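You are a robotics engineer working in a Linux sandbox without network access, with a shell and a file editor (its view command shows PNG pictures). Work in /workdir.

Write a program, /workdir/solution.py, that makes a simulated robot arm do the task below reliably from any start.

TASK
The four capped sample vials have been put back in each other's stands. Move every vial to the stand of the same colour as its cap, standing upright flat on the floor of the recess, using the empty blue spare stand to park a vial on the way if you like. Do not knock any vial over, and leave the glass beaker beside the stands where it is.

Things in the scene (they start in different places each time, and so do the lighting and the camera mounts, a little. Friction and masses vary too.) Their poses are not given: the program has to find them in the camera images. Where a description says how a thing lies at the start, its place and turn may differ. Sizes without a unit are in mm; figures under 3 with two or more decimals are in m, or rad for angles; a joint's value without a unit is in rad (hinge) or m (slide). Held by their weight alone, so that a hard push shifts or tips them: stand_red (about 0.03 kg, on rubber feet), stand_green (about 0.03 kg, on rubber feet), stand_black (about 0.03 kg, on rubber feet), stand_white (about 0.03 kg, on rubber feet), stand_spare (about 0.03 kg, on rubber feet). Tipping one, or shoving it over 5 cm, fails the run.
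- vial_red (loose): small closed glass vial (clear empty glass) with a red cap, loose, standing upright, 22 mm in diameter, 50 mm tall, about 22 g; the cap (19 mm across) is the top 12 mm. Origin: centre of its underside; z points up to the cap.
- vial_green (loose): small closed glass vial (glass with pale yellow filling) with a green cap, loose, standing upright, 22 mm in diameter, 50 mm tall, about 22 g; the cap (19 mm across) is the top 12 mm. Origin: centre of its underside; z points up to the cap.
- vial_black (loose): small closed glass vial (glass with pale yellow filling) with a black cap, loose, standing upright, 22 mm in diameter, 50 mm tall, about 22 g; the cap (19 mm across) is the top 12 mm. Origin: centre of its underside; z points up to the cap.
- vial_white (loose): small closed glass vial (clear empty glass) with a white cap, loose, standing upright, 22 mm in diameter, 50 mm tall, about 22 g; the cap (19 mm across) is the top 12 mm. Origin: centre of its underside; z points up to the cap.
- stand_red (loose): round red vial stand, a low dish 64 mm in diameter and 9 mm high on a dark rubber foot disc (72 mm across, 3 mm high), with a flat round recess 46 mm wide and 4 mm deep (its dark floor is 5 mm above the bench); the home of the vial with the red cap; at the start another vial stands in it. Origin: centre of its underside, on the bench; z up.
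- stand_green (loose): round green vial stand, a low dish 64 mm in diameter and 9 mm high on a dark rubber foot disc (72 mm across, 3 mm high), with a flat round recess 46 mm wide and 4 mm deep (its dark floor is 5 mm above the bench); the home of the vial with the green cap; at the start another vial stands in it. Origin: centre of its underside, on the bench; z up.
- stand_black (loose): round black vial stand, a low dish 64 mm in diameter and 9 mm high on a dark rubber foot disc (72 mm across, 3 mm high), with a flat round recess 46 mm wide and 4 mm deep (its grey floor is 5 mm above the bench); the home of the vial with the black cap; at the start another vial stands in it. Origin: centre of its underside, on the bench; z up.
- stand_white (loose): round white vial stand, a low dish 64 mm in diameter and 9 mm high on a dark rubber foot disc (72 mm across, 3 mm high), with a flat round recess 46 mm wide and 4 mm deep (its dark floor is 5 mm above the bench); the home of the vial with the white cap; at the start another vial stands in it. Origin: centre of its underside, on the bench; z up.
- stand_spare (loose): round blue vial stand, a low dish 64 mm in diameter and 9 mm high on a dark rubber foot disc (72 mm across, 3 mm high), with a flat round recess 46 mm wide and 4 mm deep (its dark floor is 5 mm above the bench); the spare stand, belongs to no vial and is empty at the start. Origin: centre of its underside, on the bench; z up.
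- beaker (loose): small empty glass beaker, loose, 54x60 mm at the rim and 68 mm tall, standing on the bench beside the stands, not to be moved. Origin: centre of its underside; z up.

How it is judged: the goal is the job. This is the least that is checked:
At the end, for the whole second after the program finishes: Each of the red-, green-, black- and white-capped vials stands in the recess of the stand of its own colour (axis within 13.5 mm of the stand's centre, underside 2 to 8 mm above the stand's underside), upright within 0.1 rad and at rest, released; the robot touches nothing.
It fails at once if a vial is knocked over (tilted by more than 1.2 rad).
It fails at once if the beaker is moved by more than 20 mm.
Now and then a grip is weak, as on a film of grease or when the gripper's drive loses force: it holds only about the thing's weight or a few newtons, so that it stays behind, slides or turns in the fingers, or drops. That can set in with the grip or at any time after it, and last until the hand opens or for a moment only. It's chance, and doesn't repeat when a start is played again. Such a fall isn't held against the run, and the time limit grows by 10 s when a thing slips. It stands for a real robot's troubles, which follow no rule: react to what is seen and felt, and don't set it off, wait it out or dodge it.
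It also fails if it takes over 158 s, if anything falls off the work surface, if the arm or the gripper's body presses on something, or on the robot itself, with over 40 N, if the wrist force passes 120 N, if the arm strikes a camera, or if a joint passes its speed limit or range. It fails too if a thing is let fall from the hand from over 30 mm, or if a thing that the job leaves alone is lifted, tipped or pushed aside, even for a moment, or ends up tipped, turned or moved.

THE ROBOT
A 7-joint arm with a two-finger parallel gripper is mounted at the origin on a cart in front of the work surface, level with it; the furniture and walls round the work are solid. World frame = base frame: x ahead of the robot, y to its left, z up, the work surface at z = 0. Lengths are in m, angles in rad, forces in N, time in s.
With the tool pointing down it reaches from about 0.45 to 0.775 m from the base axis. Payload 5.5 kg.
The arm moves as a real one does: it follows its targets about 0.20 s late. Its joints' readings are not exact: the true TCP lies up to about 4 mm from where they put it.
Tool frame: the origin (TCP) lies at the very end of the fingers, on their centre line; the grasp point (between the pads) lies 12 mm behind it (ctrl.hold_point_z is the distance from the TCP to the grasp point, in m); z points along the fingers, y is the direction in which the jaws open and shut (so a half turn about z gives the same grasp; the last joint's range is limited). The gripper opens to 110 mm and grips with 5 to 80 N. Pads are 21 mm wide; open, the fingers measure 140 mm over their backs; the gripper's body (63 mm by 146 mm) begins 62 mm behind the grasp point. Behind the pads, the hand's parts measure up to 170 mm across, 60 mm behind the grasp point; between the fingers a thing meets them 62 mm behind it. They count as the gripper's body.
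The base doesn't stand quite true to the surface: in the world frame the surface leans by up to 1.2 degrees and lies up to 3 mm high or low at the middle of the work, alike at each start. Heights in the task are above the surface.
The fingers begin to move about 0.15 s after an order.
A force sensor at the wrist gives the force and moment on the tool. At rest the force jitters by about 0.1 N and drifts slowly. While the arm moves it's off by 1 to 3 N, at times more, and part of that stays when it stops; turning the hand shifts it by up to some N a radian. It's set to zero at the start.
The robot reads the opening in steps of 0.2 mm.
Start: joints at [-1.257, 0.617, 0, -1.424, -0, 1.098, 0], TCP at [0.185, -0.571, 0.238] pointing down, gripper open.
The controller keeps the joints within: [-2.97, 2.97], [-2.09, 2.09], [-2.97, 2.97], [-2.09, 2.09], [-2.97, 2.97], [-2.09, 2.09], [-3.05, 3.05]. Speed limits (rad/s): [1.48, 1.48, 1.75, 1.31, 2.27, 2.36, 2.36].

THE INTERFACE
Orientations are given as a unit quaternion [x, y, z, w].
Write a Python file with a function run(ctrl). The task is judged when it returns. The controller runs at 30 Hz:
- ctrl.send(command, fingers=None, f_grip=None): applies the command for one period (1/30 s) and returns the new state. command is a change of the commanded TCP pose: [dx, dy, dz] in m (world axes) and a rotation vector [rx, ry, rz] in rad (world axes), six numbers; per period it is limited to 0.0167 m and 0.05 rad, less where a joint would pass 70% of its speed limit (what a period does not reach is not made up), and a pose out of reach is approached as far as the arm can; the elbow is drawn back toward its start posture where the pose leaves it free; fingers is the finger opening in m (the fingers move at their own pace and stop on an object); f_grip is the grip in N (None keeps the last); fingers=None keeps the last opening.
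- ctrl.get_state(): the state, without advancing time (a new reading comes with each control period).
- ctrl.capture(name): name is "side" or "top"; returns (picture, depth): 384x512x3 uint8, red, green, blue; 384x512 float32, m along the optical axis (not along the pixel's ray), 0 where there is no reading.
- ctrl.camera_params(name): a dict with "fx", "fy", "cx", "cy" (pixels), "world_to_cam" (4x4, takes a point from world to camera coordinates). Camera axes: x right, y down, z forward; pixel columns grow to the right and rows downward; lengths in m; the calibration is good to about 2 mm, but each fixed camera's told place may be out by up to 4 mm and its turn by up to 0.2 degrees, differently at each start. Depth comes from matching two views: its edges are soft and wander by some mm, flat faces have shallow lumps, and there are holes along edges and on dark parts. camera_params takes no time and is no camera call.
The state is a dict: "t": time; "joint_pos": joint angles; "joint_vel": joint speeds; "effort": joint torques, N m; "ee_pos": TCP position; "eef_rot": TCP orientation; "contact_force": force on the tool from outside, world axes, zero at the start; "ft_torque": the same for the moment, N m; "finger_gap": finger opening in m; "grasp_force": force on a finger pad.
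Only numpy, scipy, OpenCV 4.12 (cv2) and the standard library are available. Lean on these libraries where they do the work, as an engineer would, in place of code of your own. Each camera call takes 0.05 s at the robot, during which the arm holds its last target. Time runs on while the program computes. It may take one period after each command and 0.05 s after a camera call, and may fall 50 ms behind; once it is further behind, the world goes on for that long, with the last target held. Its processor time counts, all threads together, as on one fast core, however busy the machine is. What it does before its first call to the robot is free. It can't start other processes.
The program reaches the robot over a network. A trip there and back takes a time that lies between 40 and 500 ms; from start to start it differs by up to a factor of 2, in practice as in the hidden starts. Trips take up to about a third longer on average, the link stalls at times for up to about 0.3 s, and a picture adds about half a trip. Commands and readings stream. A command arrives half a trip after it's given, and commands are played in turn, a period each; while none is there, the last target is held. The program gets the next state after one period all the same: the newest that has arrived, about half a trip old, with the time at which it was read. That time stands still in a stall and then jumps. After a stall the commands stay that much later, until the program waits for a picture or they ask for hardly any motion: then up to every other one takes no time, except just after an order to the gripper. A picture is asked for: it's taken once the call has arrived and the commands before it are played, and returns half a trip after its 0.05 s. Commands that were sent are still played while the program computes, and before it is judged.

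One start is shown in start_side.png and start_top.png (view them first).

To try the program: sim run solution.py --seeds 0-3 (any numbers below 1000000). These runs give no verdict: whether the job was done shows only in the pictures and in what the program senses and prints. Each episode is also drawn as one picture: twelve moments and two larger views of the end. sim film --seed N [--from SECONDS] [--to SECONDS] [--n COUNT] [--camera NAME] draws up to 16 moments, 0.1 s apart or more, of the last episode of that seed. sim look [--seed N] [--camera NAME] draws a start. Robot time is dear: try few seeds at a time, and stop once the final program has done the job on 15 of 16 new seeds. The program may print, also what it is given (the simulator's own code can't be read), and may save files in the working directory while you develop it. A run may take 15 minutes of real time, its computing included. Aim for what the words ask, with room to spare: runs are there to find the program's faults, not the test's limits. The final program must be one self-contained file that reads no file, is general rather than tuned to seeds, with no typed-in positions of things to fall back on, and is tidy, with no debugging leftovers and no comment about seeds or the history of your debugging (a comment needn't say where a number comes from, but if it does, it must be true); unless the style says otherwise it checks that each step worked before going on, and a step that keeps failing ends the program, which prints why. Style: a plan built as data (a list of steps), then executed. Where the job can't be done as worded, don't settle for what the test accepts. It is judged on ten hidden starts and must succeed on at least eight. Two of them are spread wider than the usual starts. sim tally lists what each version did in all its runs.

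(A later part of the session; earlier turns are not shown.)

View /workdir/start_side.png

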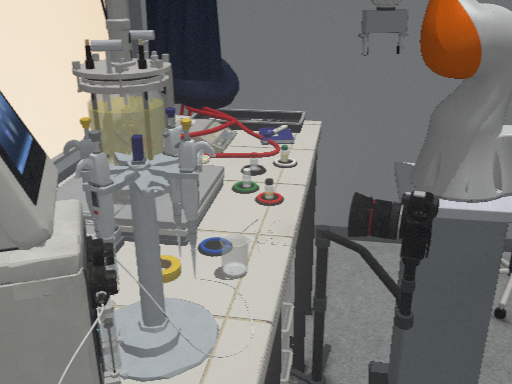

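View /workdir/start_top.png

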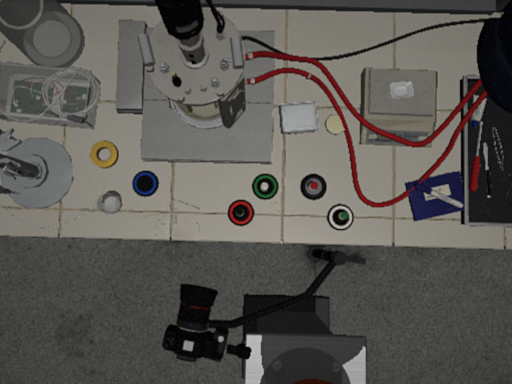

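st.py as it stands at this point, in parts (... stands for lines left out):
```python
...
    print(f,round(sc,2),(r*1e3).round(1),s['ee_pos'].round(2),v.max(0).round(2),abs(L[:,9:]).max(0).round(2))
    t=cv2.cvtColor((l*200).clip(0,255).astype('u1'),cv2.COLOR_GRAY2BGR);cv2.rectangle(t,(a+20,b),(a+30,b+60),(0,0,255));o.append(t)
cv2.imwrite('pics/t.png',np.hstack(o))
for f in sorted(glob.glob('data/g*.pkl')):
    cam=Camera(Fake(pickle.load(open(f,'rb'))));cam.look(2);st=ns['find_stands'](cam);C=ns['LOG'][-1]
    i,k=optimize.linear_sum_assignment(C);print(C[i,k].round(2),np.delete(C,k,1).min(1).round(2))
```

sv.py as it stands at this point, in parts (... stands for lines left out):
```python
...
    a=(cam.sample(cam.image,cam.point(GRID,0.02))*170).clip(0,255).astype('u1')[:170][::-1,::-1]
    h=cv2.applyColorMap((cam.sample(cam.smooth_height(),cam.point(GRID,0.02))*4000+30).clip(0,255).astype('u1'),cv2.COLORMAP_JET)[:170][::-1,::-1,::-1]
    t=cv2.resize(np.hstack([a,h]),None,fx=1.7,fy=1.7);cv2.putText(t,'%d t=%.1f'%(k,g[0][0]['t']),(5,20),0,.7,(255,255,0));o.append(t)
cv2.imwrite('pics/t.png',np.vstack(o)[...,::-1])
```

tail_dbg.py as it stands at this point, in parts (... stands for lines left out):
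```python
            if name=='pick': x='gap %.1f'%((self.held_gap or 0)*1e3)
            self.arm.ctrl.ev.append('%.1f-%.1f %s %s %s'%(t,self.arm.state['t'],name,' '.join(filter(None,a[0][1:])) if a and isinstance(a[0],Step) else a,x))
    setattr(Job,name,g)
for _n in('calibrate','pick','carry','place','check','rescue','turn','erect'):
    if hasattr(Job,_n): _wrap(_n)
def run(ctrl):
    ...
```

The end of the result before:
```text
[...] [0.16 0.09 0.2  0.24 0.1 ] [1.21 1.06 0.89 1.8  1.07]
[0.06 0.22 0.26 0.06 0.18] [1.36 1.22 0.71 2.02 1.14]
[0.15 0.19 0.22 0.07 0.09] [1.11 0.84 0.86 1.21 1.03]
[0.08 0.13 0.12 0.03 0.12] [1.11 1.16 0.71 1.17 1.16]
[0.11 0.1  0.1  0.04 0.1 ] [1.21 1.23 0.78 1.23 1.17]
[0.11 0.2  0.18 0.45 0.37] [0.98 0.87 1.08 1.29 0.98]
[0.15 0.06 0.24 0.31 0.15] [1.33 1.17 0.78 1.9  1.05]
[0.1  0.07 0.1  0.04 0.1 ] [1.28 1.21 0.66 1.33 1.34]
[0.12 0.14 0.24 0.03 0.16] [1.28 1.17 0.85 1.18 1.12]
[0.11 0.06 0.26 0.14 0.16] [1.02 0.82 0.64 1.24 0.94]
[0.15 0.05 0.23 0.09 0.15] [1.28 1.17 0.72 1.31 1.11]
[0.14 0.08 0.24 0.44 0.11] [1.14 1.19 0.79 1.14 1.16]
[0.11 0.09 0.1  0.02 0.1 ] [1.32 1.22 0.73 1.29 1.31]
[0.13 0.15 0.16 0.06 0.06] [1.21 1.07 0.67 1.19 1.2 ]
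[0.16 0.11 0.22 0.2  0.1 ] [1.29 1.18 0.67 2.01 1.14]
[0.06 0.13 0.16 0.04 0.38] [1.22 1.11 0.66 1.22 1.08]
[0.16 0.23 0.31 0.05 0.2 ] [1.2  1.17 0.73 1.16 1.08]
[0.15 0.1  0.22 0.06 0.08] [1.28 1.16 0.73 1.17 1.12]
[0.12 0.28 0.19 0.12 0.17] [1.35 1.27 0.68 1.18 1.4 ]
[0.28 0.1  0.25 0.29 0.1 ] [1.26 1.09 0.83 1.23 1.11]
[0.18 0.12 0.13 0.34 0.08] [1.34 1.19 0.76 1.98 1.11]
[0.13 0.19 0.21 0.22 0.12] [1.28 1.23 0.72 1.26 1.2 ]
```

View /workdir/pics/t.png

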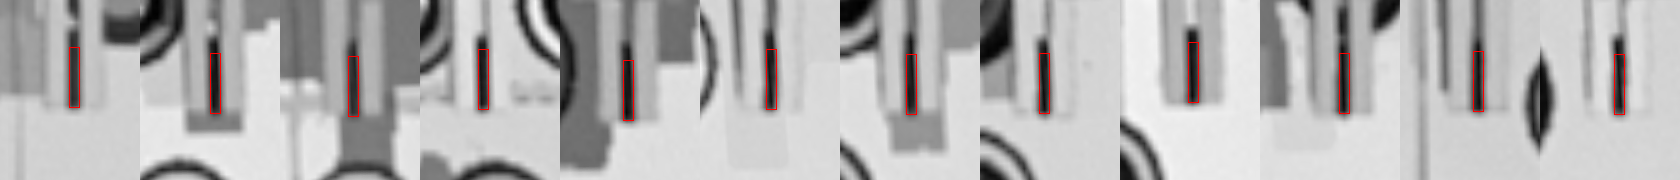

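```bash
cd /workdir; cp solution.py v1.py; cat > solution.py <<'E'
"""Put four capped vials into the stands of their own colours.

The top camera surveys the bench, a plan (a list of steps) is built from the
survey, and the steps are run in turn.  Each step checks its own outcome; when
one fails, the bench is surveyed again and the rest of the job is planned anew.
Units are m, rad, N and s; heights are measured from the bench.
"""
from collections import Counter, namedtuple

import cv2
import numpy as np
from scipy import ndimage, optimize, sparse
from scipy.sparse.csgraph import dijkstra
from scipy.spatial.transform import Rotation

# The things.  Colours are RGB relative to the colour of the bench.
CAP_COLOURS = {"red": (0.87, 0.22, 0.23), "green": (0.26, 0.58, 0.38),
               "black": (0.14, 0.14, 0.14), "white": (1.04, 1.05, 1.08)}
STAND_COLOURS = {**CAP_COLOURS, "green": (0.29, 0.73, 0.40), "spare": (0.22, 0.41, 0.89)}
GLASS_COLOUR = (0.52, 0.52, 0.48)     # what a vial's body adds to the light it lets through
GLASS_TRANSMISSION = 0.4
VIAL_RADIUS, VIAL_HEIGHT, SHOULDER_HEIGHT = 0.011, 0.050, 0.031
CAP_RADIUS, CAP_HEIGHT = 0.0095, 0.012
FOOT_RADIUS, RECESS_RADIUS, FLOOR_HEIGHT, RIM_HEIGHT = 0.036, 0.023, 0.005, 0.009

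# The hand.  DOWN has the jaws along x.
DOWN = Rotation.from_matrix([[0, 1, 0], [1, 0, 0], [0, 0, -1]])
PAD_WIDTH, PAD_LENGTH, PADS_THICKNESS = 0.021, 0.030, 0.005
OPENING = 0.040                       # the fingers' backs stay about within a stand's footprint
GRIP_FORCE = 12.0
BODY_GAP = (0.020, 0.024)             # finger gap on a vial's body; on the cap it is less
GRIP_HEIGHT = 0.024                   # fingertips above the underside of an upright vial
ERECT_GRIP = 0.015                    # the same, along a lying vial that is to be stood up
LYING_GRIP = 0.006                    # fingertips above the bench on a lying vial

# The motions.
RATE = 30
MIN_REACH, MAX_REACH = 0.43, 0.74
TRAVEL_HEIGHT = 0.10                  # fingertips of the empty hand, clear of the beaker
CARRY_LOW, CARRY_HIGH = 0.029, 0.085  # underside of a carried vial: round things, or over them
TRAVEL_SPEED, CARRY_SPEED, NEAR_SPEED, TURN_SPEED = 0.32, 0.13, 0.08, 0.8
CONTACT_FORCE = 4.0
SEATED = 0.007                        # a vial further from its stand's centre is seated again
MAX_TRIES = 4

# The area that is searched and mapped.
CELL = 0.002
GRID = np.stack(np.meshgrid(np.arange(0.34, 0.78, CELL), np.arange(-0.46, 0.64, CELL),
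                            indexing="ij"), -1)
SPOKES = np.array([(np.cos(a), np.sin(a)) for a in np.radians(np.arange(0, 360, 5))])

Step = namedtuple("Step", "action vial stand", defaults=(None, None))
# xy: the vial's middle; base: height of what it rests on; stand: whose recess it stands in;
# heading: None if upright, else the angle about z in which the cap of the lying vial points.
Vial = namedtuple("Vial", "xy base stand heading", defaults=(None, None))


class StepFailed(Exception):
    """A step did not have the outcome it should have."""


def distance(a, b):
    return np.linalg.norm(np.subtract(a, b), axis=-1)


def lookup(layer, xy):
    """Values of a map laid over GRID at the points xy."""
    return ndimage.map_coordinates(layer, ((xy - GRID[0, 0]) / CELL).T, order=1, mode="nearest")


def distance_map(mask):
    """Distance from each cell of GRID to the nearest one in `mask`."""
    return ndimage.distance_transform_edt(~mask) * CELL if mask.any() else np.ones(mask.shape)


def best_cell(merit):
    return GRID.reshape(-1, 2)[merit.argmax()]


# ---------------------------------------------------------------- seeing

class Camera:
    """The top camera, and the bench plane as it sees it."""

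    def __init__(self, ctrl):
        self.ctrl = ctrl
        p = ctrl.camera_params("top")
        self.matrix = np.array([[p["fx"], 0, p["cx"]], [0, p["fy"], p["cy"]], [0, 0, 1]])
        pose = np.linalg.inv(p["world_to_cam"])
        self.rot, self.pos = pose[:3, :3], pose[:3, 3]
        self.rays = self.plane = self.depth_plane = self.white = None
        self.image = self.height = None

    def look(self, frames=3):
        """Update `image` (relative to the bench's colour) and `height` (smoothed, per pixel)."""
        images, depths = zip(*(self.ctrl.capture("top") for _ in range(frames)))
        image = np.mean(images, 0, dtype=np.float32)
        count = np.count_nonzero(depths, 0).astype(np.float32)
        depth = np.sum(depths, 0) / np.maximum(count, 1)
        if self.rays is None:
            self._find_bench(image, depth)
        points = self.pos + self.rays * depth[..., None]
        height = points[..., 2] - points[..., :2] @ self.depth_plane[:2] - self.depth_plane[2]
        self.height = (ndimage.gaussian_filter(height * count, 1.5)
                       / (ndimage.gaussian_filter(count, 1.5) + 1e-6)).astype(np.float32)
        self.image = image / self.white

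    def _find_bench(self, image, depth):
        v, u = np.indices(depth.shape)
        pixels = np.stack([u, v, np.ones_like(u)], -1)
        self.rays = pixels @ np.linalg.inv(self.matrix).T @ self.rot.T
        points = self.pos + self.rays * depth[..., None]
        x, y, z = np.moveaxis(points, -1, 0)
        bench = ((x > MIN_REACH) & (x < 0.95) & (y > GRID[0, 0, 1]) & (y < GRID[0, -1, 1])
                 & (abs(z) < 0.025))
        some = points[bench][::7]
        self.depth_plane = optimize.least_squares(lambda c: some[:, :2] @ c[:2] + c[2] - some[:, 2],
                                                  np.zeros(3), loss="cauchy", f_scale=0.003).x
        # Depth tells the lean well, but the level less well than it is known: z = 0 mid-bench.
        slope = self.depth_plane[:2]
        self.plane = np.r_[slope, -slope @ GRID.mean((0, 1))]
        self.white = np.median(image[bench & (x < 0.65)], 0)

    def point(self, xy, height):
        """World points at `height` above the bench."""
        xy = np.asarray(xy)
        return np.concatenate([xy, (xy @ self.plane[:2] + self.plane[2] + height)[..., None]], -1)

    def project(self, points):
        q = (points - self.pos) @ self.rot @ self.matrix.T
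        return q[..., :2] / q[..., 2:]

    def sample(self, picture, points):
        """Resample a picture at a 2-D array of world points."""
        uv = self.project(points).astype(np.float32)
        return cv2.remap(picture, uv, None, cv2.INTER_LINEAR, borderMode=cv2.BORDER_REPLICATE)

    def cast(self, rays, height):
        """Where rays from the camera pass `height` above the bench."""
        normal = np.r_[-self.plane[:2], 1]
        length = (self.plane[2] + height - normal @ self.pos) / (rays @ normal)
        return self.pos[:2] + rays[..., :2] * length[..., None]


def fit_stand(cam, xy):
    """Fit a circle to the edge of a stand's dark foot; returns (centre, share of edge on it)."""
    radii = np.arange(FOOT_RADIUS - 0.007, FOOT_RADIUS + 0.007, 0.0005)
    for _ in range(2):
        spokes = cam.sample(cam.image, cam.point(xy + SPOKES[:, None] * radii[:, None], 0.002))
        rise = ndimage.gaussian_filter1d(spokes.mean(-1), 2, axis=1, order=1)
        edge = xy + SPOKES * radii[rise.argmax(1), None]
        fit = optimize.least_squares(lambda c, edge=edge: distance(edge, c) - FOOT_RADIUS, xy,
                                     loss="cauchy", f_scale=0.0007)
        xy = fit.x
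    return xy, np.mean(abs(fit.fun) < 0.0015)


def find_stands(cam):
    """Centres of the five stands by name: dark rings on a light bench, told apart by colour."""
    grey = np.log(np.clip(cam.sample(cam.image, cam.point(GRID, 0.003)).mean(-1), 0.15, 1))
    radius = np.hypot(*np.mgrid[-24:25, -24:25]) * CELL

    def ring(inner, outer):
        kernel = np.clip(np.minimum(radius - inner, outer - radius) + CELL / 2, 0, CELL)
        return kernel / kernel.sum()

    around, foot, floor = ring(0.038, 0.043), ring(0.0325, 0.035), ring(0.017, 0.021)
    contrast = cv2.filter2D(grey, -1, around - 0.7 * foot - 0.3 * floor)
    peaks = contrast == ndimage.maximum_filter(contrast, 21)
    centres, costs = [], []
    for k in np.argsort(-contrast[peaks])[:10]:
        xy, share = fit_stand(cam, GRID[peaks][k])
        rim = cam.sample(cam.image, cam.point(xy + SPOKES[None] * 0.027, RIM_HEIGHT))[0]
        doubt = 1 - share + max(0.8 - contrast[peaks][k], 0)
        centres.append(xy)
        costs.append([np.median(distance(rim, colour)) + doubt for colour in STAND_COLOURS.values()])
    costs = np.transpose(costs)
    stands = {}
    for name, cost, k in zip(STAND_COLOURS, costs, optimize.linear_sum_assignment(costs)[1]):
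        if cost[k] > 1.1:
            raise StepFailed(f"the {name} stand is not to be seen")
        stands[name] = centres[k]
    return stands


class Patch:
    """The pixels round `seed`, to which drawings of a vial are fitted.

    What lies behind the vial is taken to be round about `centre`: a stand, or plain bench.
    """
    SQUARE = np.mgrid[-5:6, -5:6].reshape(2, -1).T
    NOISE = 0.02                          # squared colour error beyond which a pixel is an outlier
    STIFFNESS = np.array([8.0, 4.0])      # against changes of the cap's and the glass's colour

    def __init__(self, cam, seed, centre, reach):
        self.cam, self.seed = cam, seed
        u, v = np.round(cam.project(cam.point(seed, 0.025))).astype(int)
        window = np.s_[v - reach:v + reach + 1, u - reach:u + reach + 1]
        self.pixels, self.rays = cam.image[window].reshape(-1, 3), cam.rays[window].reshape(-1, 3)
        radii = np.arange(0.018, 0.06, 0.001)
        spokes = cam.sample(cam.image, cam.point(centre + SPOKES[:, None] * radii[:, None], 0.007))
        radius = distance(cam.cast(self.rays, 0.007), centre)
        self.behind = np.stack([np.interp(radius, radii, c) for c in np.median(spokes, 0).T], -1)

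    @staticmethod
    def _cover(margin):
        """Share of a pixel that a shape covers, from how far inside its outline the pixel lies."""
        return np.clip(margin / 0.004 + 0.5, 0, 1)

    def _misfit(self, error):
        return np.log1p((error ** 2).sum(-1) / self.NOISE).sum(-1)

    def _cost(self, cap, body, name):
        """How much worse each drawing explains the pixels than the background alone does."""
        body = body * (1 - cap)
        shares = np.stack([cap, body], -1)
        through = 1 - cap - (1 - GLASS_TRANSMISSION) * body
        colours = np.array([CAP_COLOURS[name], GLASS_COLOUR])
        error = self.pixels - self.behind * through[..., None] - shares @ colours
        transposed = shares.transpose(0, 2, 1)
        change = np.linalg.solve(transposed @ shares + np.diag(self.STIFFNESS), transposed @ error)
        return (self._misfit(error - shares @ change) - self._misfit(self.pixels - self.behind)
                + (change ** 2).sum(-1) @ self.STIFFNESS / self.NOISE)

    def fit_upright(self, name, base):
        """Best (cost, xy) for an upright vial."""
        def cylinder(axes, bottom, top, radius):
            start = self.cam.cast(self.rays, base + bottom)
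            span, rel = self.cam.cast(self.rays, base + top) - start, axes[:, None] - start
            along = np.clip((rel * span).sum(-1) / ((span ** 2).sum(-1) + 1e-12), 0, 1)
            return self._cover(radius - distance(rel, along[..., None] * span))

        xy = self.seed
        for pitch in (0.002, 0.0004):
            axes = xy + pitch * self.SQUARE
            cost = self._cost(cylinder(axes, VIAL_HEIGHT - CAP_HEIGHT, VIAL_HEIGHT, CAP_RADIUS),
                              cylinder(axes, 0, SHOULDER_HEIGHT, VIAL_RADIUS), name)
            cost += (distance(axes, self.seed) / 0.003) ** 2
            xy = axes[cost.argmin()]
        return cost.min(), xy

    def fit_lying(self, name, base, axis):
        """Best (cost, xy, heading) for a vial lying about along the angle `axis`, either way round."""
        middles = self.seed + 0.0016 * self.SQUARE
        rel = self.cam.cast(self.rays, base + VIAL_RADIUS) - middles[:, None]
        fits = []
        for turn in np.arange(-0.45, 0.46, 0.09):
            for heading in (axis + turn, axis + turn + np.pi):
                along = rel @ [np.cos(heading), np.sin(heading)] + VIAL_HEIGHT / 2
                across = abs(rel @ [-np.sin(heading), np.cos(heading)])
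                neck = along - (VIAL_HEIGHT - CAP_HEIGHT)
                cap = self._cover(np.min([neck, CAP_HEIGHT - neck, CAP_RADIUS - across], 0))
                body = self._cover(np.min([along, -neck, VIAL_RADIUS - across], 0))
                cost = (self._cost(cap, body, name) + (distance(middles, self.seed) / 0.003) ** 2
                        + (turn / 0.15) ** 2)
                fits.append((cost.min(), middles[cost.argmin()], heading))
        return min(fits, key=lambda fit: fit[0])


def find_vials_in_stands(cam, stands):
    """The vials that stand in recesses, by name: bumps in the depth, refined in the picture."""
    heights = cam.sample(cam.height, cam.point(GRID, 0.045))
    names, occupied, fits = list(CAP_COLOURS), [], []
    for stand, centre in stands.items():
        bump = heights * (distance(GRID, centre) < RECESS_RADIUS)
        if bump.max() > 0.032 and distance(best_cell(bump), centre) < RECESS_RADIUS - 0.004:
            patch = Patch(cam, best_cell(bump), centre, 12)
            occupied.append(stand)
            fits.append([patch.fit_upright(name, FLOOR_HEIGHT) for name in names])
    costs = np.reshape([[cost for cost, _ in row] for row in fits], (-1, len(names)))
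    return {names[k]: Vial(fits[i][k][1], FLOOR_HEIGHT, occupied[i])
            for i, k in zip(*optimize.linear_sum_assignment(costs))}


def find_stray_vial(cam, bench, stands, vials, name):
    """A vial outside the recesses, upright or lying: a bump that the first survey did not show."""
    level = cam.point(GRID, 0.02)
    ground = cam.sample(bench.first_height, level).clip(0)
    for centre in stands.values():
        ground[distance(GRID, centre) < FOOT_RADIUS] = FLOOR_HEIGHT
    height = cam.sample(cam.height, level)
    rise = (height - ground) * (bench.to_tall > 0.008) * (distance_map(height > 0.06) > 0.02)
    rise[distance(GRID, 0) > MAX_REACH] = 0
    for vial in vials.values():
        rise[distance(GRID, vial.xy) < 0.024] = 0
    seed = best_cell(ndimage.gaussian_filter(rise, 3))
    rise[distance(GRID, seed) > 0.04] = 0
    if rise.max() < 0.009:
        raise StepFailed(f"the {name} vial is not to be seen")

    labels, _ = ndimage.label(rise > rise.max() / 2)
    blob = labels == labels.flat[rise.argmax()]
    middle = np.average(GRID[blob], 0, rise[blob])
    centre = min(stands.values(), key=lambda c: distance(c, middle))
    base = RIM_HEIGHT if distance(centre, middle) < FOOT_RADIUS else 0.0
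    if distance(centre, middle) > FOOT_RADIUS + VIAL_HEIGHT:
        centre = middle
    if rise.max() > 0.027:
        seed = cam.cast(cam.point(middle, 0.02) - cam.pos, base + 0.04)
        return Vial(Patch(cam, seed, centre, 12).fit_upright(name, base)[1], base)
    longest = np.linalg.eigh(np.cov(GRID[blob].T))[1][:, -1]
    _, xy, heading = Patch(cam, middle, centre, 16).fit_lying(name, base, np.arctan2(*longest[::-1]))
    return Vial(xy, base, heading=heading)


def find_pad_tips(cam, tcp, rotation):
    """Where the shut, tilted hand's black pads end in the picture, less where they should."""
    across, jaw, along = rotation.as_matrix().T
    tip = tcp + np.sign(across[2]) * across * PAD_WIDTH / 2
    pitch = 0.0005
    rows, cols = np.arange(-0.055, 0.035, pitch), np.arange(-0.035, 0.035, pitch)
    light = cam.sample(cam.image, tip + rows[:, None, None] * along + cols[:, None] * jaw).max(-1)

    length, width = round(PAD_LENGTH / pitch), round(PADS_THICKNESS / pitch)
    template = np.ones((length + width, 5 * width), np.float32)
    template[:length, 2 * width:3 * width] = 0
    match = cv2.matchTemplate(np.log(light + 0.1), template, cv2.TM_CCOEFF_NORMED)
    _, score, _, (left, top) = cv2.minMaxLoc(match)
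    if score < 0.6:
        raise StepFailed("the finger pads are not to be seen")

    section = light[top + width:top + length - width, left + width:left + 4 * width].mean(0)
    darkness = np.clip(min(section[0], section[-1]) * 0.8 - section, 1e-9, None)
    col = left + width + np.average(np.arange(3 * width), weights=darkness)
    line = light[top + length - width:top + length + width, round(col) - 2:round(col) + 3].mean(1)
    row = top + length - width + ndimage.gaussian_filter1d(line, 2, order=1).argmax()
    ray = tip + (rows[0] + row * pitch) * along + (cols[0] + col * pitch) * jaw - cam.pos
    return (cam.pos + ray * (tip[2] - cam.pos[2]) / ray[2] - tip)[:2]


class Bench:
    """Map over GRID of what stays in place: clutter, the beaker and the bench's edge."""

    def __init__(self, cam, stands):
        self.first_height = cam.height
        self.height = np.zeros(GRID.shape[:2])
        for level in np.r_[np.arange(0.010, 0.06, 0.005), np.arange(0.06, 0.3, 0.02)]:
            self.height[cam.sample(cam.height, cam.point(GRID, level)) > level] = level
        for centre in stands.values():
            self.height[distance(GRID, centre) < FOOT_RADIUS] = 0
        void = cam.sample(cam.height, cam.point(GRID, 0)) < -0.02
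        self.to_tall = distance_map(self.height > 0.018)
        self.to_uneven = distance_map((self.height > 0) | void)
        self.to_edge = distance_map(void)
        self.reachable = (distance(GRID, 0) > MIN_REACH) & (distance(GRID, 0) < MAX_REACH)

    def room(self, stands):
        """Radius of the bare, flat bench round each cell within reach."""
        to_stand = np.min([distance(GRID, c) for c in stands.values()], 0) - FOOT_RADIUS
        return np.minimum(self.to_uneven, to_stand) * self.reachable

    def erecting_place(self, stands, vials, near):
        """Bare bench where the hand's body is clear of things when it leans to either side."""
        tall = self.height > 0.028
        for xy in vials:
            tall |= distance(GRID, xy) < VIAL_RADIUS
        blocked = ndimage.maximum_filter(tall, (round(0.17 / CELL), round(0.22 / CELL)))
        free = (self.room(stands) > 0.028) & (self.to_edge > 0.04) & ~blocked
        if not free.any():
            raise StepFailed("there is no room to stand the vial up")
        return GRID[free][distance(GRID[free], near).argmin()]

    def route(self, start, goal, stands, vials):
        """A way for a carried vial; returns (points, height of its underside).

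        It leads low over bare bench, so that a vial that slips out has not far to fall.
        Where that leaves too little clearance it leads straight, over everything.
        """
        def closer(dist, wanted):
            return np.clip(wanted - dist, 0, None) / 0.01

        thin = np.s_[::2, ::2]
        cells = GRID[thin]
        cost = (1 + closer(self.to_tall[thin], 0.055) ** 3 + closer(self.to_edge[thin], 0.06) ** 2
                + closer(self.to_uneven[thin], 0.015) + 100 * ~self.reachable[thin])
        for centre in stands.values():
            cost += 2 * closer(distance(cells, centre), FOOT_RADIUS + 0.018).clip(0, 2)
        for xy in vials:
            cost += closer(distance(cells, xy), 0.07) ** 3

        node = np.arange(cost.size).reshape(cost.shape)
        pairs = [(node[1:], node[:-1]), (node[:, 1:], node[:, :-1]),
                 (node[1:, 1:], node[:-1, :-1]), (node[1:, :-1], node[:-1, 1:])]
        a, b = (np.concatenate([pair[k].ravel() for pair in pairs]) for k in (0, 1))
        cells, cost = cells.reshape(-1, 2), cost.ravel()
        graph = sparse.csr_matrix(((cost[a] + cost[b]) * distance(cells[a], cells[b]), (a, b)),
                                  shape=(cost.size, cost.size))
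        _, towards = dijkstra(graph, directed=False, indices=distance(cells, goal).argmin(),
                              return_predecessors=True)
        chain = [distance(cells, start).argmin()]
        while towards[chain[-1]] >= 0:
            chain.append(towards[chain[-1]])
        path = ndimage.gaussian_filter1d(np.vstack([[start] * 8, cells[chain], [goal] * 8]), 2.5,
                                         axis=0, mode="nearest")
        path[0], path[-1] = start, goal

        between = path[np.minimum(distance(path, start), distance(path, goal)) > 0.015]
        tight = (any((distance(between, xy) < 0.046).any() for xy in vials)
                 or (lookup(self.to_tall, between) < 0.033).any())
        return (np.array([start, goal]), CARRY_HIGH) if tight else (path, CARRY_LOW)


# ---------------------------------------------------------------- moving

class Arm:
    """Smooth motions of the commanded tool pose, with an optional watch on the readings."""

    def __init__(self, ctrl):
        self.ctrl = ctrl
        self.state = ctrl.get_state()
        self.pos, self.rot = self._pose()
        self.home = self.pos
        self.last_firm = self.state["t"]      # when the fingers last pressed with full force

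    def _pose(self):
        return np.array(self.state["ee_pos"]), Rotation.from_quat(self.state["eef_rot"])

    def tick(self, pos=None, rot=None, fingers=None):
        pos, rot = self.pos if pos is None else pos, self.rot if rot is None else rot
        command = np.r_[pos - self.pos, (rot * self.rot.inv()).as_rotvec()]
        self.state = self.ctrl.send(command, fingers=fingers, f_grip=GRIP_FORCE)
        self.pos, self.rot = pos, rot
        if self.state["grasp_force"] > 0.8 * GRIP_FORCE:
            self.last_firm = self.state["t"]

    def wait(self, seconds):
        """Hold still until the readings are `seconds` newer."""
        end = self.state["t"] + seconds
        for _ in range(round(seconds * RATE)):
            self.tick()
        while self.state["t"] < end:
            self.tick()

    def follow(self, points, speed, rot=None, watch=None):
        """Run along a polyline, turning to `rot`; brakes and returns False if `watch` fires."""
        points = np.vstack([self.pos, points])
        lengths = np.r_[0, np.cumsum(distance(points[1:], points[:-1]) + 1e-9)]
        first = self.rot
        turn = np.zeros(3) if rot is None else (rot * first.inv()).as_rotvec()
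        cruise = int(RATE * max(lengths[-1] / speed, np.linalg.norm(turn) / TURN_SPEED)) + 1
        pace = np.convolve(np.ones(cruise), np.hanning(14))
        for share in np.cumsum(pace) / pace.sum():
            pos = np.array([np.interp(share * lengths[-1], lengths, axis) for axis in points.T])
            stride = pos - self.pos
            self.tick(pos, Rotation.from_rotvec(share * turn) * first)
            if watch and watch():
                for fade in (0.6, 0.3):
                    self.tick(self.pos + fade * stride)
                return False
        return True

    def settle(self, watch=None, tolerance=0.0005):
        """Wait for the arm to arrive, making up any motion that the controller cut short."""
        goal_pos, goal_rot = self.pos, self.rot
        for _ in range(3):
            for _ in range(round(1.2 * RATE)):
                if watch and watch():
                    return False
                pos, rot = self._pose()
                if max(distance(pos, goal_pos), (rot * goal_rot.inv()).magnitude() / 10) < tolerance:
                    return True
                self.tick()
            self.pos, self.rot = self._pose()
            if not self.follow([goal_pos], NEAR_SPEED, goal_rot, watch):
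                return False
        self.wait(0.8)
        self.pos, self.rot = self._pose()
        raise StepFailed(f"the arm does not get to {np.round(goal_pos, 3)}")

    def move(self, pos, speed, rot=None, watch=None, tolerance=0.0005):
        return self.follow([pos], speed, rot, watch) and self.settle(watch, tolerance)

    def feeler(self):
        """A watch that fires when something pushes the tool up."""
        rest = self.state["contact_force"][2]
        return lambda: self.state["contact_force"][2] - rest > CONTACT_FORCE

    def back_off(self, by=0.0002):
        """Give up the lead that the command has over the arm on its way down."""
        goal = np.r_[self.pos[:2], self.state["ee_pos"][2] + by]
        while distance(goal, self.pos) > 0.008:
            self.tick(self.pos + 0.008 * (goal - self.pos) / distance(goal, self.pos))
        self.tick(goal)

    def creep_down(self, lowest, lead, stop):
        """Sink to z = `lowest` or until `stop`; a short `lead` bounds the stiff arm's force."""
        for _ in range(15 * RATE):
            z = self.state["ee_pos"][2]
            if stop() or z < lowest + 0.0003:
                self.back_off()
                return
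            self.tick(np.r_[self.pos[:2], max(min(self.pos[2], z - lead), lowest)])
        raise StepFailed("the arm does not get down")

    def set_fingers(self, gap, speed):
        """Move the fingers gently."""
        now = self.state["finger_gap"]
        for opening in np.linspace(now, gap, int(RATE * abs(gap - now) / speed) + 2)[1:]:
            self.tick(fingers=opening)


# ---------------------------------------------------------------- the job

def make_plan(vials, stands, unsure):
    """Steps that take every vial home.  Vials in `unsure` are seated again even if at home."""
    plan = []
    for name, vial in vials.items():
        if vial.heading is not None:
            plan += [Step("lay_out", name), Step("erect", name)]
    place = {name: vial.stand for name, vial in vials.items()}
    todo = [name for name, vial in vials.items()
            if vial.stand != name or name in unsure or distance(vial.xy, stands[name]) > SEATED]

    def taken(name):
        return [stand for other, stand in place.items() if other != name]

    def rank(name):
        """Strays first, then vials whose home is free; black shows badly on the spare's floor."""
        return (place[name] is not None, name in taken(name), name == "black",
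                distance(vials[name].xy, stands["spare"]))

    while todo:
        name = min(todo, key=rank)
        target = next(stand for stand in (name, "spare", *stands) if stand not in taken(name))
        plan += [Step(action, name, target) for action in ("pick", "carry", "place", "check")]
        place[name] = target
        if target == name:
            todo.remove(name)
    return plan


class Job:
    """What is known about the scene, and the actions of which plans are made."""

    def __init__(self, ctrl):
        self.cam, self.arm = Camera(ctrl), Arm(ctrl)
        self.bench = self.stands = self.vials = None
        self.offset = None        # the arm's xy less the camera's xy of the same point
        self.sighted = []         # where the fingertips have been shown to the camera
        self.held_gap = None
        self.unsure = set()

    def tcp(self, xy, height):
        return self.cam.point(xy + self.offset, height)

    def hand_xy(self):
        return self.arm.pos[:2] - self.offset

    def others(self, name):
        return [vial for other, vial in self.vials.items() if other != name]

    def travel(self, pos, rot=DOWN, fingers=OPENING, tolerance=0.002):
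        """Move the empty hand above the things, keeping outside the arm's inner reach."""
        arm = self.arm
        top = self.cam.point(arm.pos[:2], TRAVEL_HEIGHT)
        if arm.pos[2] < top[2] - 0.005:
            arm.follow([top], 2 * NEAR_SPEED)
        arm.tick(fingers=fingers)
        line = np.linspace(arm.pos, pos, 30)[1:]
        line[:-1, :2] *= np.maximum(MIN_REACH / distance(line[:-1, :2], 0), 1)[:, None]
        arm.follow(line, TRAVEL_SPEED, rot)
        arm.settle(tolerance=tolerance)

    def look(self, arm_at):
        """Take the arm out of the camera's way; returns the vials that stand in recesses."""
        self.travel(arm_at, tolerance=0.02)
        self.cam.look()
        for name, centre in self.stands.items():
            xy, share = fit_stand(self.cam, centre)
            if share > 0.6:
                self.stands[name] = xy
        return find_vials_in_stands(self.cam, self.stands)

    def grip(self):
        """Shut the fingers; True if they hold a vial's body firmly, else they open again."""
        self.arm.set_fingers(CAP_RADIUS, 0.06)
        self.arm.tick(fingers=0.0)
        self.arm.wait(0.35)
        self.held_gap = self.arm.state["finger_gap"]
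        if BODY_GAP[0] < self.held_gap < BODY_GAP[1] and self.arm.last_firm == self.arm.state["t"]:
            return True
        self.release()
        return False

    def release(self):
        self.arm.wait(0.1)
        self.arm.set_fingers(OPENING, 0.08)
        for _ in range(2 * RATE):
            if self.arm.state["finger_gap"] > OPENING - 0.003:
                return
            self.arm.tick()
        raise StepFailed("the fingers do not open")

    def dropped(self):
        return self.arm.state["finger_gap"] < CAP_RADIUS

    def slid(self):
        return self.arm.state["finger_gap"] < self.held_gap - 0.0007

    def grip_trouble(self):
        """What is wrong with the grip on the held vial, if anything."""
        if self.slid():
            return "the vial dropped" if self.dropped() else "the vial slid in the fingers"
        if self.arm.state["t"] - self.arm.last_firm > 0.4:
            return "the grip has gone weak"
        return None

    def set_down(self, height):
        """Lower the held vial, which should rest with the fingertips at `height`, and let go.

        Returns by how much it touched down early.
        """
        arm = self.arm
        goal = self.tcp(self.hand_xy(), height)
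        pushed = arm.feeler()
        # A vial held by its body gives way in the grip.  One that has slid may hang anywhere
        # down to the fingertips, and its shoulder would stop them hard.
        hanging = goal + [0, 0, VIAL_HEIGHT - GRIP_HEIGHT]
        if arm.pos[2] > hanging[2] + 0.01:
            arm.move(hanging + [0, 0, 0.003], NEAR_SPEED, tolerance=0.002)
        if not self.slid() and not arm.move(goal + [0, 0, 0.003], NEAR_SPEED / 2, tolerance=0.002,
                                            watch=lambda: pushed() or self.slid()):
            arm.back_off()
            arm.wait(0.4)
        arm.creep_down(goal[2] - 0.004, 0.0012 if self.slid() else 0.002,
                       lambda: pushed() or self.dropped())
        if self.dropped():
            raise StepFailed("the vial dropped")
        early = arm.pos[2] - goal[2]
        self.release()
        return early

    def rescue(self, name):
        """After a slip, put the vial down on the nearest flat place, if it is still in the hand."""
        self.unsure.add(name)
        self.arm.wait(0.2)
        if self.dropped():
            return
        here = self.hand_xy()
        taken = [vial.stand for vial in self.others(name)]
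        places = [(here if distance(here, centre) < SEATED else centre, FLOOR_HEIGHT)
                  for stand, centre in self.stands.items() if stand not in taken]
        bare = GRID[(self.bench.room(self.stands) > 0.016) & (self.bench.to_tall > FOOT_RADIUS)]
        places.append((bare[distance(bare, here).argmin()], 0.0))
        xy, base = min(places, key=lambda place: distance(place[0], here))
        level = self.arm.pos[2]
        if distance(xy, here) > 0.004:
            level = max(level, self.tcp(xy, RIM_HEIGHT + VIAL_HEIGHT + 0.002)[2])
            self.arm.follow([np.r_[self.arm.pos[:2], level]], NEAR_SPEED)
        self.arm.move(np.r_[xy + self.offset, level], NEAR_SPEED)
        self.set_down(base + GRIP_HEIGHT)

    # The actions.  Each takes its Step and raises StepFailed if it did not work.

    def survey(self, _step):
        """Find the stands and all the vials, wherever they are."""
        if self.bench is None:
            self.cam.look()
            self.stands = find_stands(self.cam)
            self.bench = Bench(self.cam, self.stands)
            vials = find_vials_in_stands(self.cam, self.stands)
        else:
            vials = self.look(self.arm.home)
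        for name in CAP_COLOURS:
            if name not in vials:
                vials[name] = find_stray_vial(self.cam, self.bench, self.stands, vials, name)
        self.vials = vials

    def calibrate(self, _step):
        """Show the camera the fingertips over bare bench, to line the arm up with the picture."""
        merit = (10 * np.minimum(self.bench.room(self.stands), 0.03)
                 - distance(GRID, np.mean(list(self.stands.values()), 0)))
        for xy in self.sighted:
            merit[distance(GRID, xy) < 0.06] = -np.inf
        self.sighted.append(best_cell(merit))
        height = TRAVEL_HEIGHT + 0.015
        xy = self.cam.cast(self.cam.point(self.sighted[-1], 0) - self.cam.pos, height)
        self.travel(self.cam.point(xy, height), Rotation.from_euler("x", 1.0) * DOWN,
                    fingers=0.0, tolerance=0.0005)
        self.cam.look(2)
        self.offset = -find_pad_tips(self.cam, self.arm.pos, self.arm.rot)

    def pick(self, step):
        """Grip an upright vial by its body, just under the shoulder."""
        arm, vial = self.arm, self.vials[step.vial]
        self.travel(self.tcp(vial.xy, TRAVEL_HEIGHT))
        depth = 0.0
        for _ in range(3):
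            if not arm.move(self.tcp(vial.xy, vial.base + GRIP_HEIGHT - depth), NEAR_SPEED,
                            watch=arm.feeler()):
                arm.back_off(0.002)
                raise StepFailed("the fingers met something on the way down")
            if self.grip():
                return
            if self.held_gap < CAP_RADIUS:
                break
            if self.held_gap < BODY_GAP[0]:
                depth += 0.004
        raise StepFailed(f"no firm grip on the vial's body (gap {1000 * self.held_gap:.1f} mm)")

    def carry(self, step):
        """Lift the held vial and take it over its stand, watching the grip all the way."""
        arm, watch = self.arm, self.grip_trouble
        path, height = self.bench.route(self.hand_xy(), self.stands[step.stand], self.stands,
                                        [vial.xy for vial in self.others(step.vial)])
        path = self.tcp(path, height + GRIP_HEIGHT)
        if not (arm.move(path[0], NEAR_SPEED, watch=watch, tolerance=0.002)
                and arm.follow(path, CARRY_SPEED, watch=watch) and arm.settle(watch)):
            trouble = watch() or "the grip faltered"
            self.rescue(step.vial)
            raise StepFailed(trouble)

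    def place(self, step):
        """Stand the held vial in the recess; if it touches down early it may be on the rim."""
        self.unsure.add(step.vial)
        early = self.set_down(FLOOR_HEIGHT + GRIP_HEIGHT)
        if early > 0.003:
            raise StepFailed(f"the vial touched down {1000 * early:.0f} mm early")
        self.unsure.remove(step.vial)

    def check(self, step):
        """See that the vial stands in the middle of its stand, and the others where they were."""
        left_at = self.hand_xy()
        aside = min(centre[1] for centre in self.stands.values()) - 0.16
        vials = self.look(self.cam.point([MIN_REACH, aside], 0.13))
        expected = {name: vial.stand for name, vial in self.vials.items()} | {step.vial: step.stand}
        for name, stand in expected.items():
            if name not in vials or vials[name].stand != stand:
                raise StepFailed(f"the {name} vial is not in the {stand} stand")
        self.vials, xy = vials, vials[step.vial].xy
        # The jaws centre a vial, so along them it shows what is left of the camera's error.
        self.offset[0] += np.clip((left_at[0] - xy[0]) / 2, -0.002, 0.002)
        if distance(xy, self.stands[step.stand]) > SEATED:
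            raise StepFailed("the vial is off the middle of the recess")

    def lay_out(self, step):
        """Pick up a lying vial and lay it along y where there is room to stand it up."""
        arm, vial = self.arm, self.vials[step.vial]
        spot = self.bench.erecting_place(self.stands, [v.xy for v in self.others(step.vial)], vial.xy)
        yaw = (vial.heading + np.pi / 2 + 0.5) % np.pi - 0.5      # within the last joint's range
        ahead = np.array([np.cos(vial.heading), np.sin(vial.heading)])
        along = SHOULDER_HEIGHT / 2 + 0.004 - VIAL_HEIGHT / 2
        xy, low = vial.xy + along * ahead, vial.base + LYING_GRIP

        self.travel(self.tcp(xy, TRAVEL_HEIGHT), Rotation.from_euler("z", yaw) * DOWN)
        near_stand = min(distance(xy, c) for c in self.stands.values()) < 2 * FOOT_RADIUS
        arm.move(self.tcp(xy, max(low, RIM_HEIGHT * near_stand) + 0.006), NEAR_SPEED)
        pushed = arm.feeler()
        arm.creep_down(self.tcp(xy, low)[2], 0.001, pushed)
        arm.back_off(0.001 * pushed())
        height = arm.pos[2] - self.tcp(xy, vial.base)[2]
        if not self.grip():
            raise StepFailed(f"no firm grip on the lying vial (gap {1000 * self.held_gap:.1f} mm)")
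        if not (arm.follow([self.tcp(xy, TRAVEL_HEIGHT)], NEAR_SPEED, watch=self.dropped)
                and arm.move(self.tcp(spot, TRAVEL_HEIGHT), 2 * CARRY_SPEED, DOWN, self.dropped)):
            raise StepFailed("the vial dropped")
        self.set_down(max(height, LYING_GRIP + 0.002))
        side = np.sign(np.sin(vial.heading - yaw))
        self.vials[step.vial] = Vial(spot - [0, along * side], 0.0, heading=side * np.pi / 2)

    def erect(self, step):
        """Grip the laid-out vial leaning 45 degrees to its cap, and lean 45 degrees the other way."""
        arm, vial = self.arm, self.vials[step.vial]
        side = np.sign(vial.heading)
        xy = vial.xy + [0, side * (ERECT_GRIP - VIAL_HEIGHT / 2)]
        low = LYING_GRIP + PAD_WIDTH / 2 * np.sin(np.pi / 4) - 0.001
        arm.move(self.tcp(xy, low + 0.004), NEAR_SPEED, Rotation.from_euler("x", -side * np.pi / 4) * DOWN)
        pushed = arm.feeler()
        arm.creep_down(self.tcp(xy, low)[2], 0.001, pushed)
        arm.back_off(0.001 * pushed())
        if not self.grip():
            raise StepFailed(f"no firm grip on the lying vial (gap {1000 * self.held_gap:.1f} mm)")
        above = self.tcp(xy, ERECT_GRIP + 0.018)
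        if not (arm.follow([above], NEAR_SPEED, watch=self.dropped)
                and arm.move(above, NEAR_SPEED, Rotation.from_euler("x", side * np.pi / 4) * DOWN,
                             self.dropped)):
            raise StepFailed("the vial dropped")
        self.set_down(ERECT_GRIP + 0.001)
        self.survey(step)
        if self.vials[step.vial].heading is not None:
            raise StepFailed("the vial is still lying")


def run(ctrl):
    job = Job(ctrl)
    failures = Counter()
    while True:
        step = Step("survey")
        try:
            job.survey(step)
            plan = [Step("calibrate")] if job.offset is None else []
            plan += make_plan(job.vials, job.stands, job.unsure)
            for step in plan:
                getattr(job, step.action)(step)
        except StepFailed as error:
            label = " ".join(filter(None, step))
            print(f"{job.arm.state['t']:.1f} s: '{label}' failed: {error}")
            failures[step] += 1
            if failures[step] >= MAX_TRIES:
                print(f"Giving up: '{label}' has failed {MAX_TRIES} times.")
                return
        else:
            errors = ", ".join(f"{name} {1000 * distance(vial.xy, job.stands[name]):.1f}"
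                               for name, vial in job.vials.items())
            print(f"{job.arm.state['t']:.1f} s: every vial is in its own stand; mm off centre: {errors}")
            return
E
sed -i "s/'turn','erect'/'lay_out','erect'/" tail_dbg.py
sed -i 's/cam.smooth_height()/cam.height/g' sv.py
cat > off2.py <<'E'
import numpy as np,cv2,pickle,glob,time
from solution import *
from off import Fake
rows=[];maps=[];nh=n=0
for f in sorted(glob.glob('data/g*.pkl')):
    cam=Camera(Fake(pickle.load(open(f,'rb'))));cam.look(2)
    st=find_stands(cam);b=Bench(cam,st);v=find_vials_in_stands(cam,st);plan=make_plan(v,st,set())
    g=np.stack(np.meshgrid(np.linspace(.03,-.03,120),np.linspace(.03,-.03,120),indexing='ij'),-1);r=[];sp=[]
    for k in CAP_COLOURS:
        tt=(cam.sample(cam.image,cam.point(v[k].xy+g,.055))*190).clip(0,255).astype('u1');cv2.circle(tt,(60,60),19,(255,0,255),1);r.append(tt)
        try: sp.append(b.erecting_place(st,[x.xy for q,x in v.items() if q!=k],v[k].xy).round(2))
        except StepFailed: sp.append(None)
    rows.append(np.hstack(r));pos={k:x.xy for k,x in v.items()}
    for s in plan[::4]:
        p,h=b.route(pos[s.vial],st[s.stand],st,[x for k,x in pos.items() if k!=s.vial]);pos[s.vial]=st[s.stand];n+=1;nh+=h>.05
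    print(f[5:],[k[0]+'>'+v[k].stand[0] for k in CAP_COLOURS],*sp)
print(nh,n)
cv2.imwrite('pics/t.png',np.vstack([np.hstack(rows[i:i+3]) for i in range(0,30,3)])[...,::-1])
d=pickle.load(open('data/r_lay4.pkl','rb'));c=d['caps'];F=Fake({'top_p':d['top_p'],'top':[x[2:] for x in c[:3]]});cam=Camera(F);cam.look()
st=find_stands(cam);b=Bench(cam,st);F.d['top']=[x[2:] for x in c[-3:]];cam.look();print(find_vials_in_stands(cam,st))
P={'white':(.524,.28),'black':(.448,0),'red':(.44,-.14),'green':(.63,-.18)}
for k in P:
    t=time.time();print(k,find_stray_vial(cam,b,st,{q+str(i):Vial(np.array(P[q])+[0,i*.02],0) for q in P if q!=k for i in(-1,0,1)},k),time.time()-t)
E
python3 off2.py
```

View /workdir/pics/t.png

```text
g0_167523.pkl ['r>b', 'g>w', 'b>g', 'w>r'] [ 0.56 -0.03] [0.45 0.31] [0.51 0.2 ] [0.45 0.07]
g1_172781.pkl ['r>b', 'g>w', 'b>r', 'w>g'] [ 0.46 -0.16] [ 0.6  -0.02] [0.46 0.13] [0.45 0.32]
g2_175570.pkl ['r>w', 'g>b', 'b>g', 'w>r'] [0.47 0.08] [0.45 0.29] [0.5  0.01] [ 0.53 -0.1 ]
g3_180205.pkl ['r>b', 'g>w', 'b>g', 'w>r'] [ 0.47 -0.05] [ 0.52 -0.07] [0.46 0.03] [0.47 0.3 ]
g4_171919.pkl ['r>w', 'g>b', 'b>g', 'w>r'] [0.45 0.08] [0.48 0.4 ] [0.5 0.3] [ 0.44 -0.11]
g5_172107.pkl ['r>b', 'g>w', 'b>r', 'w>g'] [0.45 0.06] [0.5  0.34] [0.46 0.23] [ 0.56 -0.05]
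gg_130273.pkl ['r>b', 'g>w', 'b>g', 'w>r'] [ 0.57 -0.24] [ 0.47 -0.16] [0.44 0.19] [ 0.58 -0.01]
gg_134175.pkl ['r>w', 'g>b', 'b>g', 'w>r'] [0.52 0.02] [ 0.51 -0.1 ] [0.48 0.34] [0.44 0.16]
gg_139274.pkl ['r>w', 'g>b', 'b>r', 'w>g'] [ 0.48 -0.2 ] [ 0.47 -0.01] [ 0.59 -0.02] [0.51 0.27]
gg_142113.pkl ['r>w', 'g>b', 'b>r', 'w>g'] [0.51 0.29] [0.5  0.23] [0.52 0.03] [ 0.58 -0.16]
gg_143820.pkl ['r>b', 'g>w', 'b>r', 'w>g'] [0.5  0.09] [ 0.58 -0.05] [ 0.46 -0.15] [0.47 0.38]
gg_144532.pkl ['r>b', 'g>w', 'b>r', 'w>g'] [0.46 0.17] [0.44 0.23] [0.44 0.17] [0.52 0.01]
gg_149982.pkl ['r>b', 'g>w', 'b>r', 'w>g'] [ 0.45 -0.09] [ 0.57 -0.15] [0.44 0.5 ] [0.52 0.15]
gg_154993.pkl ['r>w', 'g>b', 'b>g', 'w>r'] [ 0.58 -0.01] [ 0.58 -0.01] [ 0.45 -0.15] [0.44 0.29]
gg_158671.pkl ['r>b', 'g>w', 'b>r', 'w>g'] [0.45 0.35] [ 0.53 -0.24] [0.46 0.18] [ 0.52 -0.04]
gg_159426.pkl ['r>w', 'g>b', 'b>r', 'w>g'] [0.45 0.46] [0.51 0.29] [0.55 0.  ] [ 0.44 -0.06]
gg_160000.pkl ['r>b', 'g>w', 'b>r', 'w>g'] [ 0.57 -0.18] [0.5 0.1] [0.44 0.38] [ 0.45 -0.11]
gg_162006.pkl ['r>b', 'g>w', 'b>r', 'w>g'] [ 0.51 -0.18] [ 0.57 -0.04] [0.51 0.2 ] [ 0.57 -0.09]
gg_163052.pkl ['r>b', 'g>w', 'b>r', 'w>g'] [ 0.58 -0.04] [0.44 0.01] [ 0.46 -0.05] [0.44 0.32]
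gg_165916.pkl ['r>w', 'g>b', 'b>r', 'w>g'] [ 0.48 -0.22] [ 0.43 -0.03] [0.51 0.33] [ 0.55 -0.01]
gg_168482.pkl ['r>w', 'g>b', 'b>g', 'w>r'] [0.46 0.22] [ 0.55 -0.01] [ 0.44 -0.06] [0.44 0.51]
gg_170328.pkl ['r>w', 'g>b', 'b>g', 'w>r'] [0.46 0.24] [ 0.47 -0.16] [0.46 0.41] [ 0.57 -0.07]
gg_173183.pkl ['r>w', 'g>b', 'b>r', 'w>g'] [0.44 0.19] [ 0.51 -0.03] [ 0.6  -0.01] [0.46 0.39]
gg_174687.pkl ['r>w', 'g>b', 'b>r', 'w>g'] [ 0.59 -0.07] [0.48 0.09] [0.46 0.46] [0.52 0.2 ]
gg_175184.pkl ['r>w', 'g>b', 'b>g', 'w>r'] [ 0.57 -0.  ] [0.44 0.3 ] [ 0.44 -0.04] [0.47 0.41]
gg_178063.pkl ['r>b', 'g>w', 'b>g', 'w>r'] [0.46 0.16] [0.47 0.33] [0.51 0.08] [0.45 0.41]
gg_179131.pkl ['r>w', 'g>b', 'b>r', 'w>g'] [ 0.55 -0.19] [0.51 0.35] [ 0.58 -0.01] [0.49 0.16]
gg_180933.pkl ['r>w', 'g>b', 'b>r', 'w>g'] [0.48 0.06] [ 0.45 -0.16] [ 0.55 -0.17] [0.44 0.43]
gg_180944.pkl ['r>w', 'g>b', 'b>r', 'w>g'] [ 0.45 -0.05] [0.51 0.3 ] [0.44 0.07] [ 0.55 -0.19]
gg_182028.pkl ['r>b', 'g>w', 'b>g', 'w>r'] [0.52 0.27] [0.48 0.2 ] [ 0.56 -0.14] [0.46 0.01]
0 166
{}
white Vial(xy=array([0.54143658, 0.28565068]), base=0.0, stand=None, heading=np.float64(5.350158879977707)) 0.24110627174377441
black Vial(xy=array([ 0.45148336, -0.01234488]), base=0.0, stand=None, heading=np.float64(4.790796272276658)) 0.2333049774169922
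red Vial(xy=array([ 0.44044618, -0.13654328]), base=0.0, stand=None, heading=np.float64(1.7068262935182328)) 0.24843549728393555
green Vial(xy=array([ 0.6390471 , -0.17937842]), base=0.0, stand=None, heading=np.float64(1.001238786930142)) 0.2380528450012207
```

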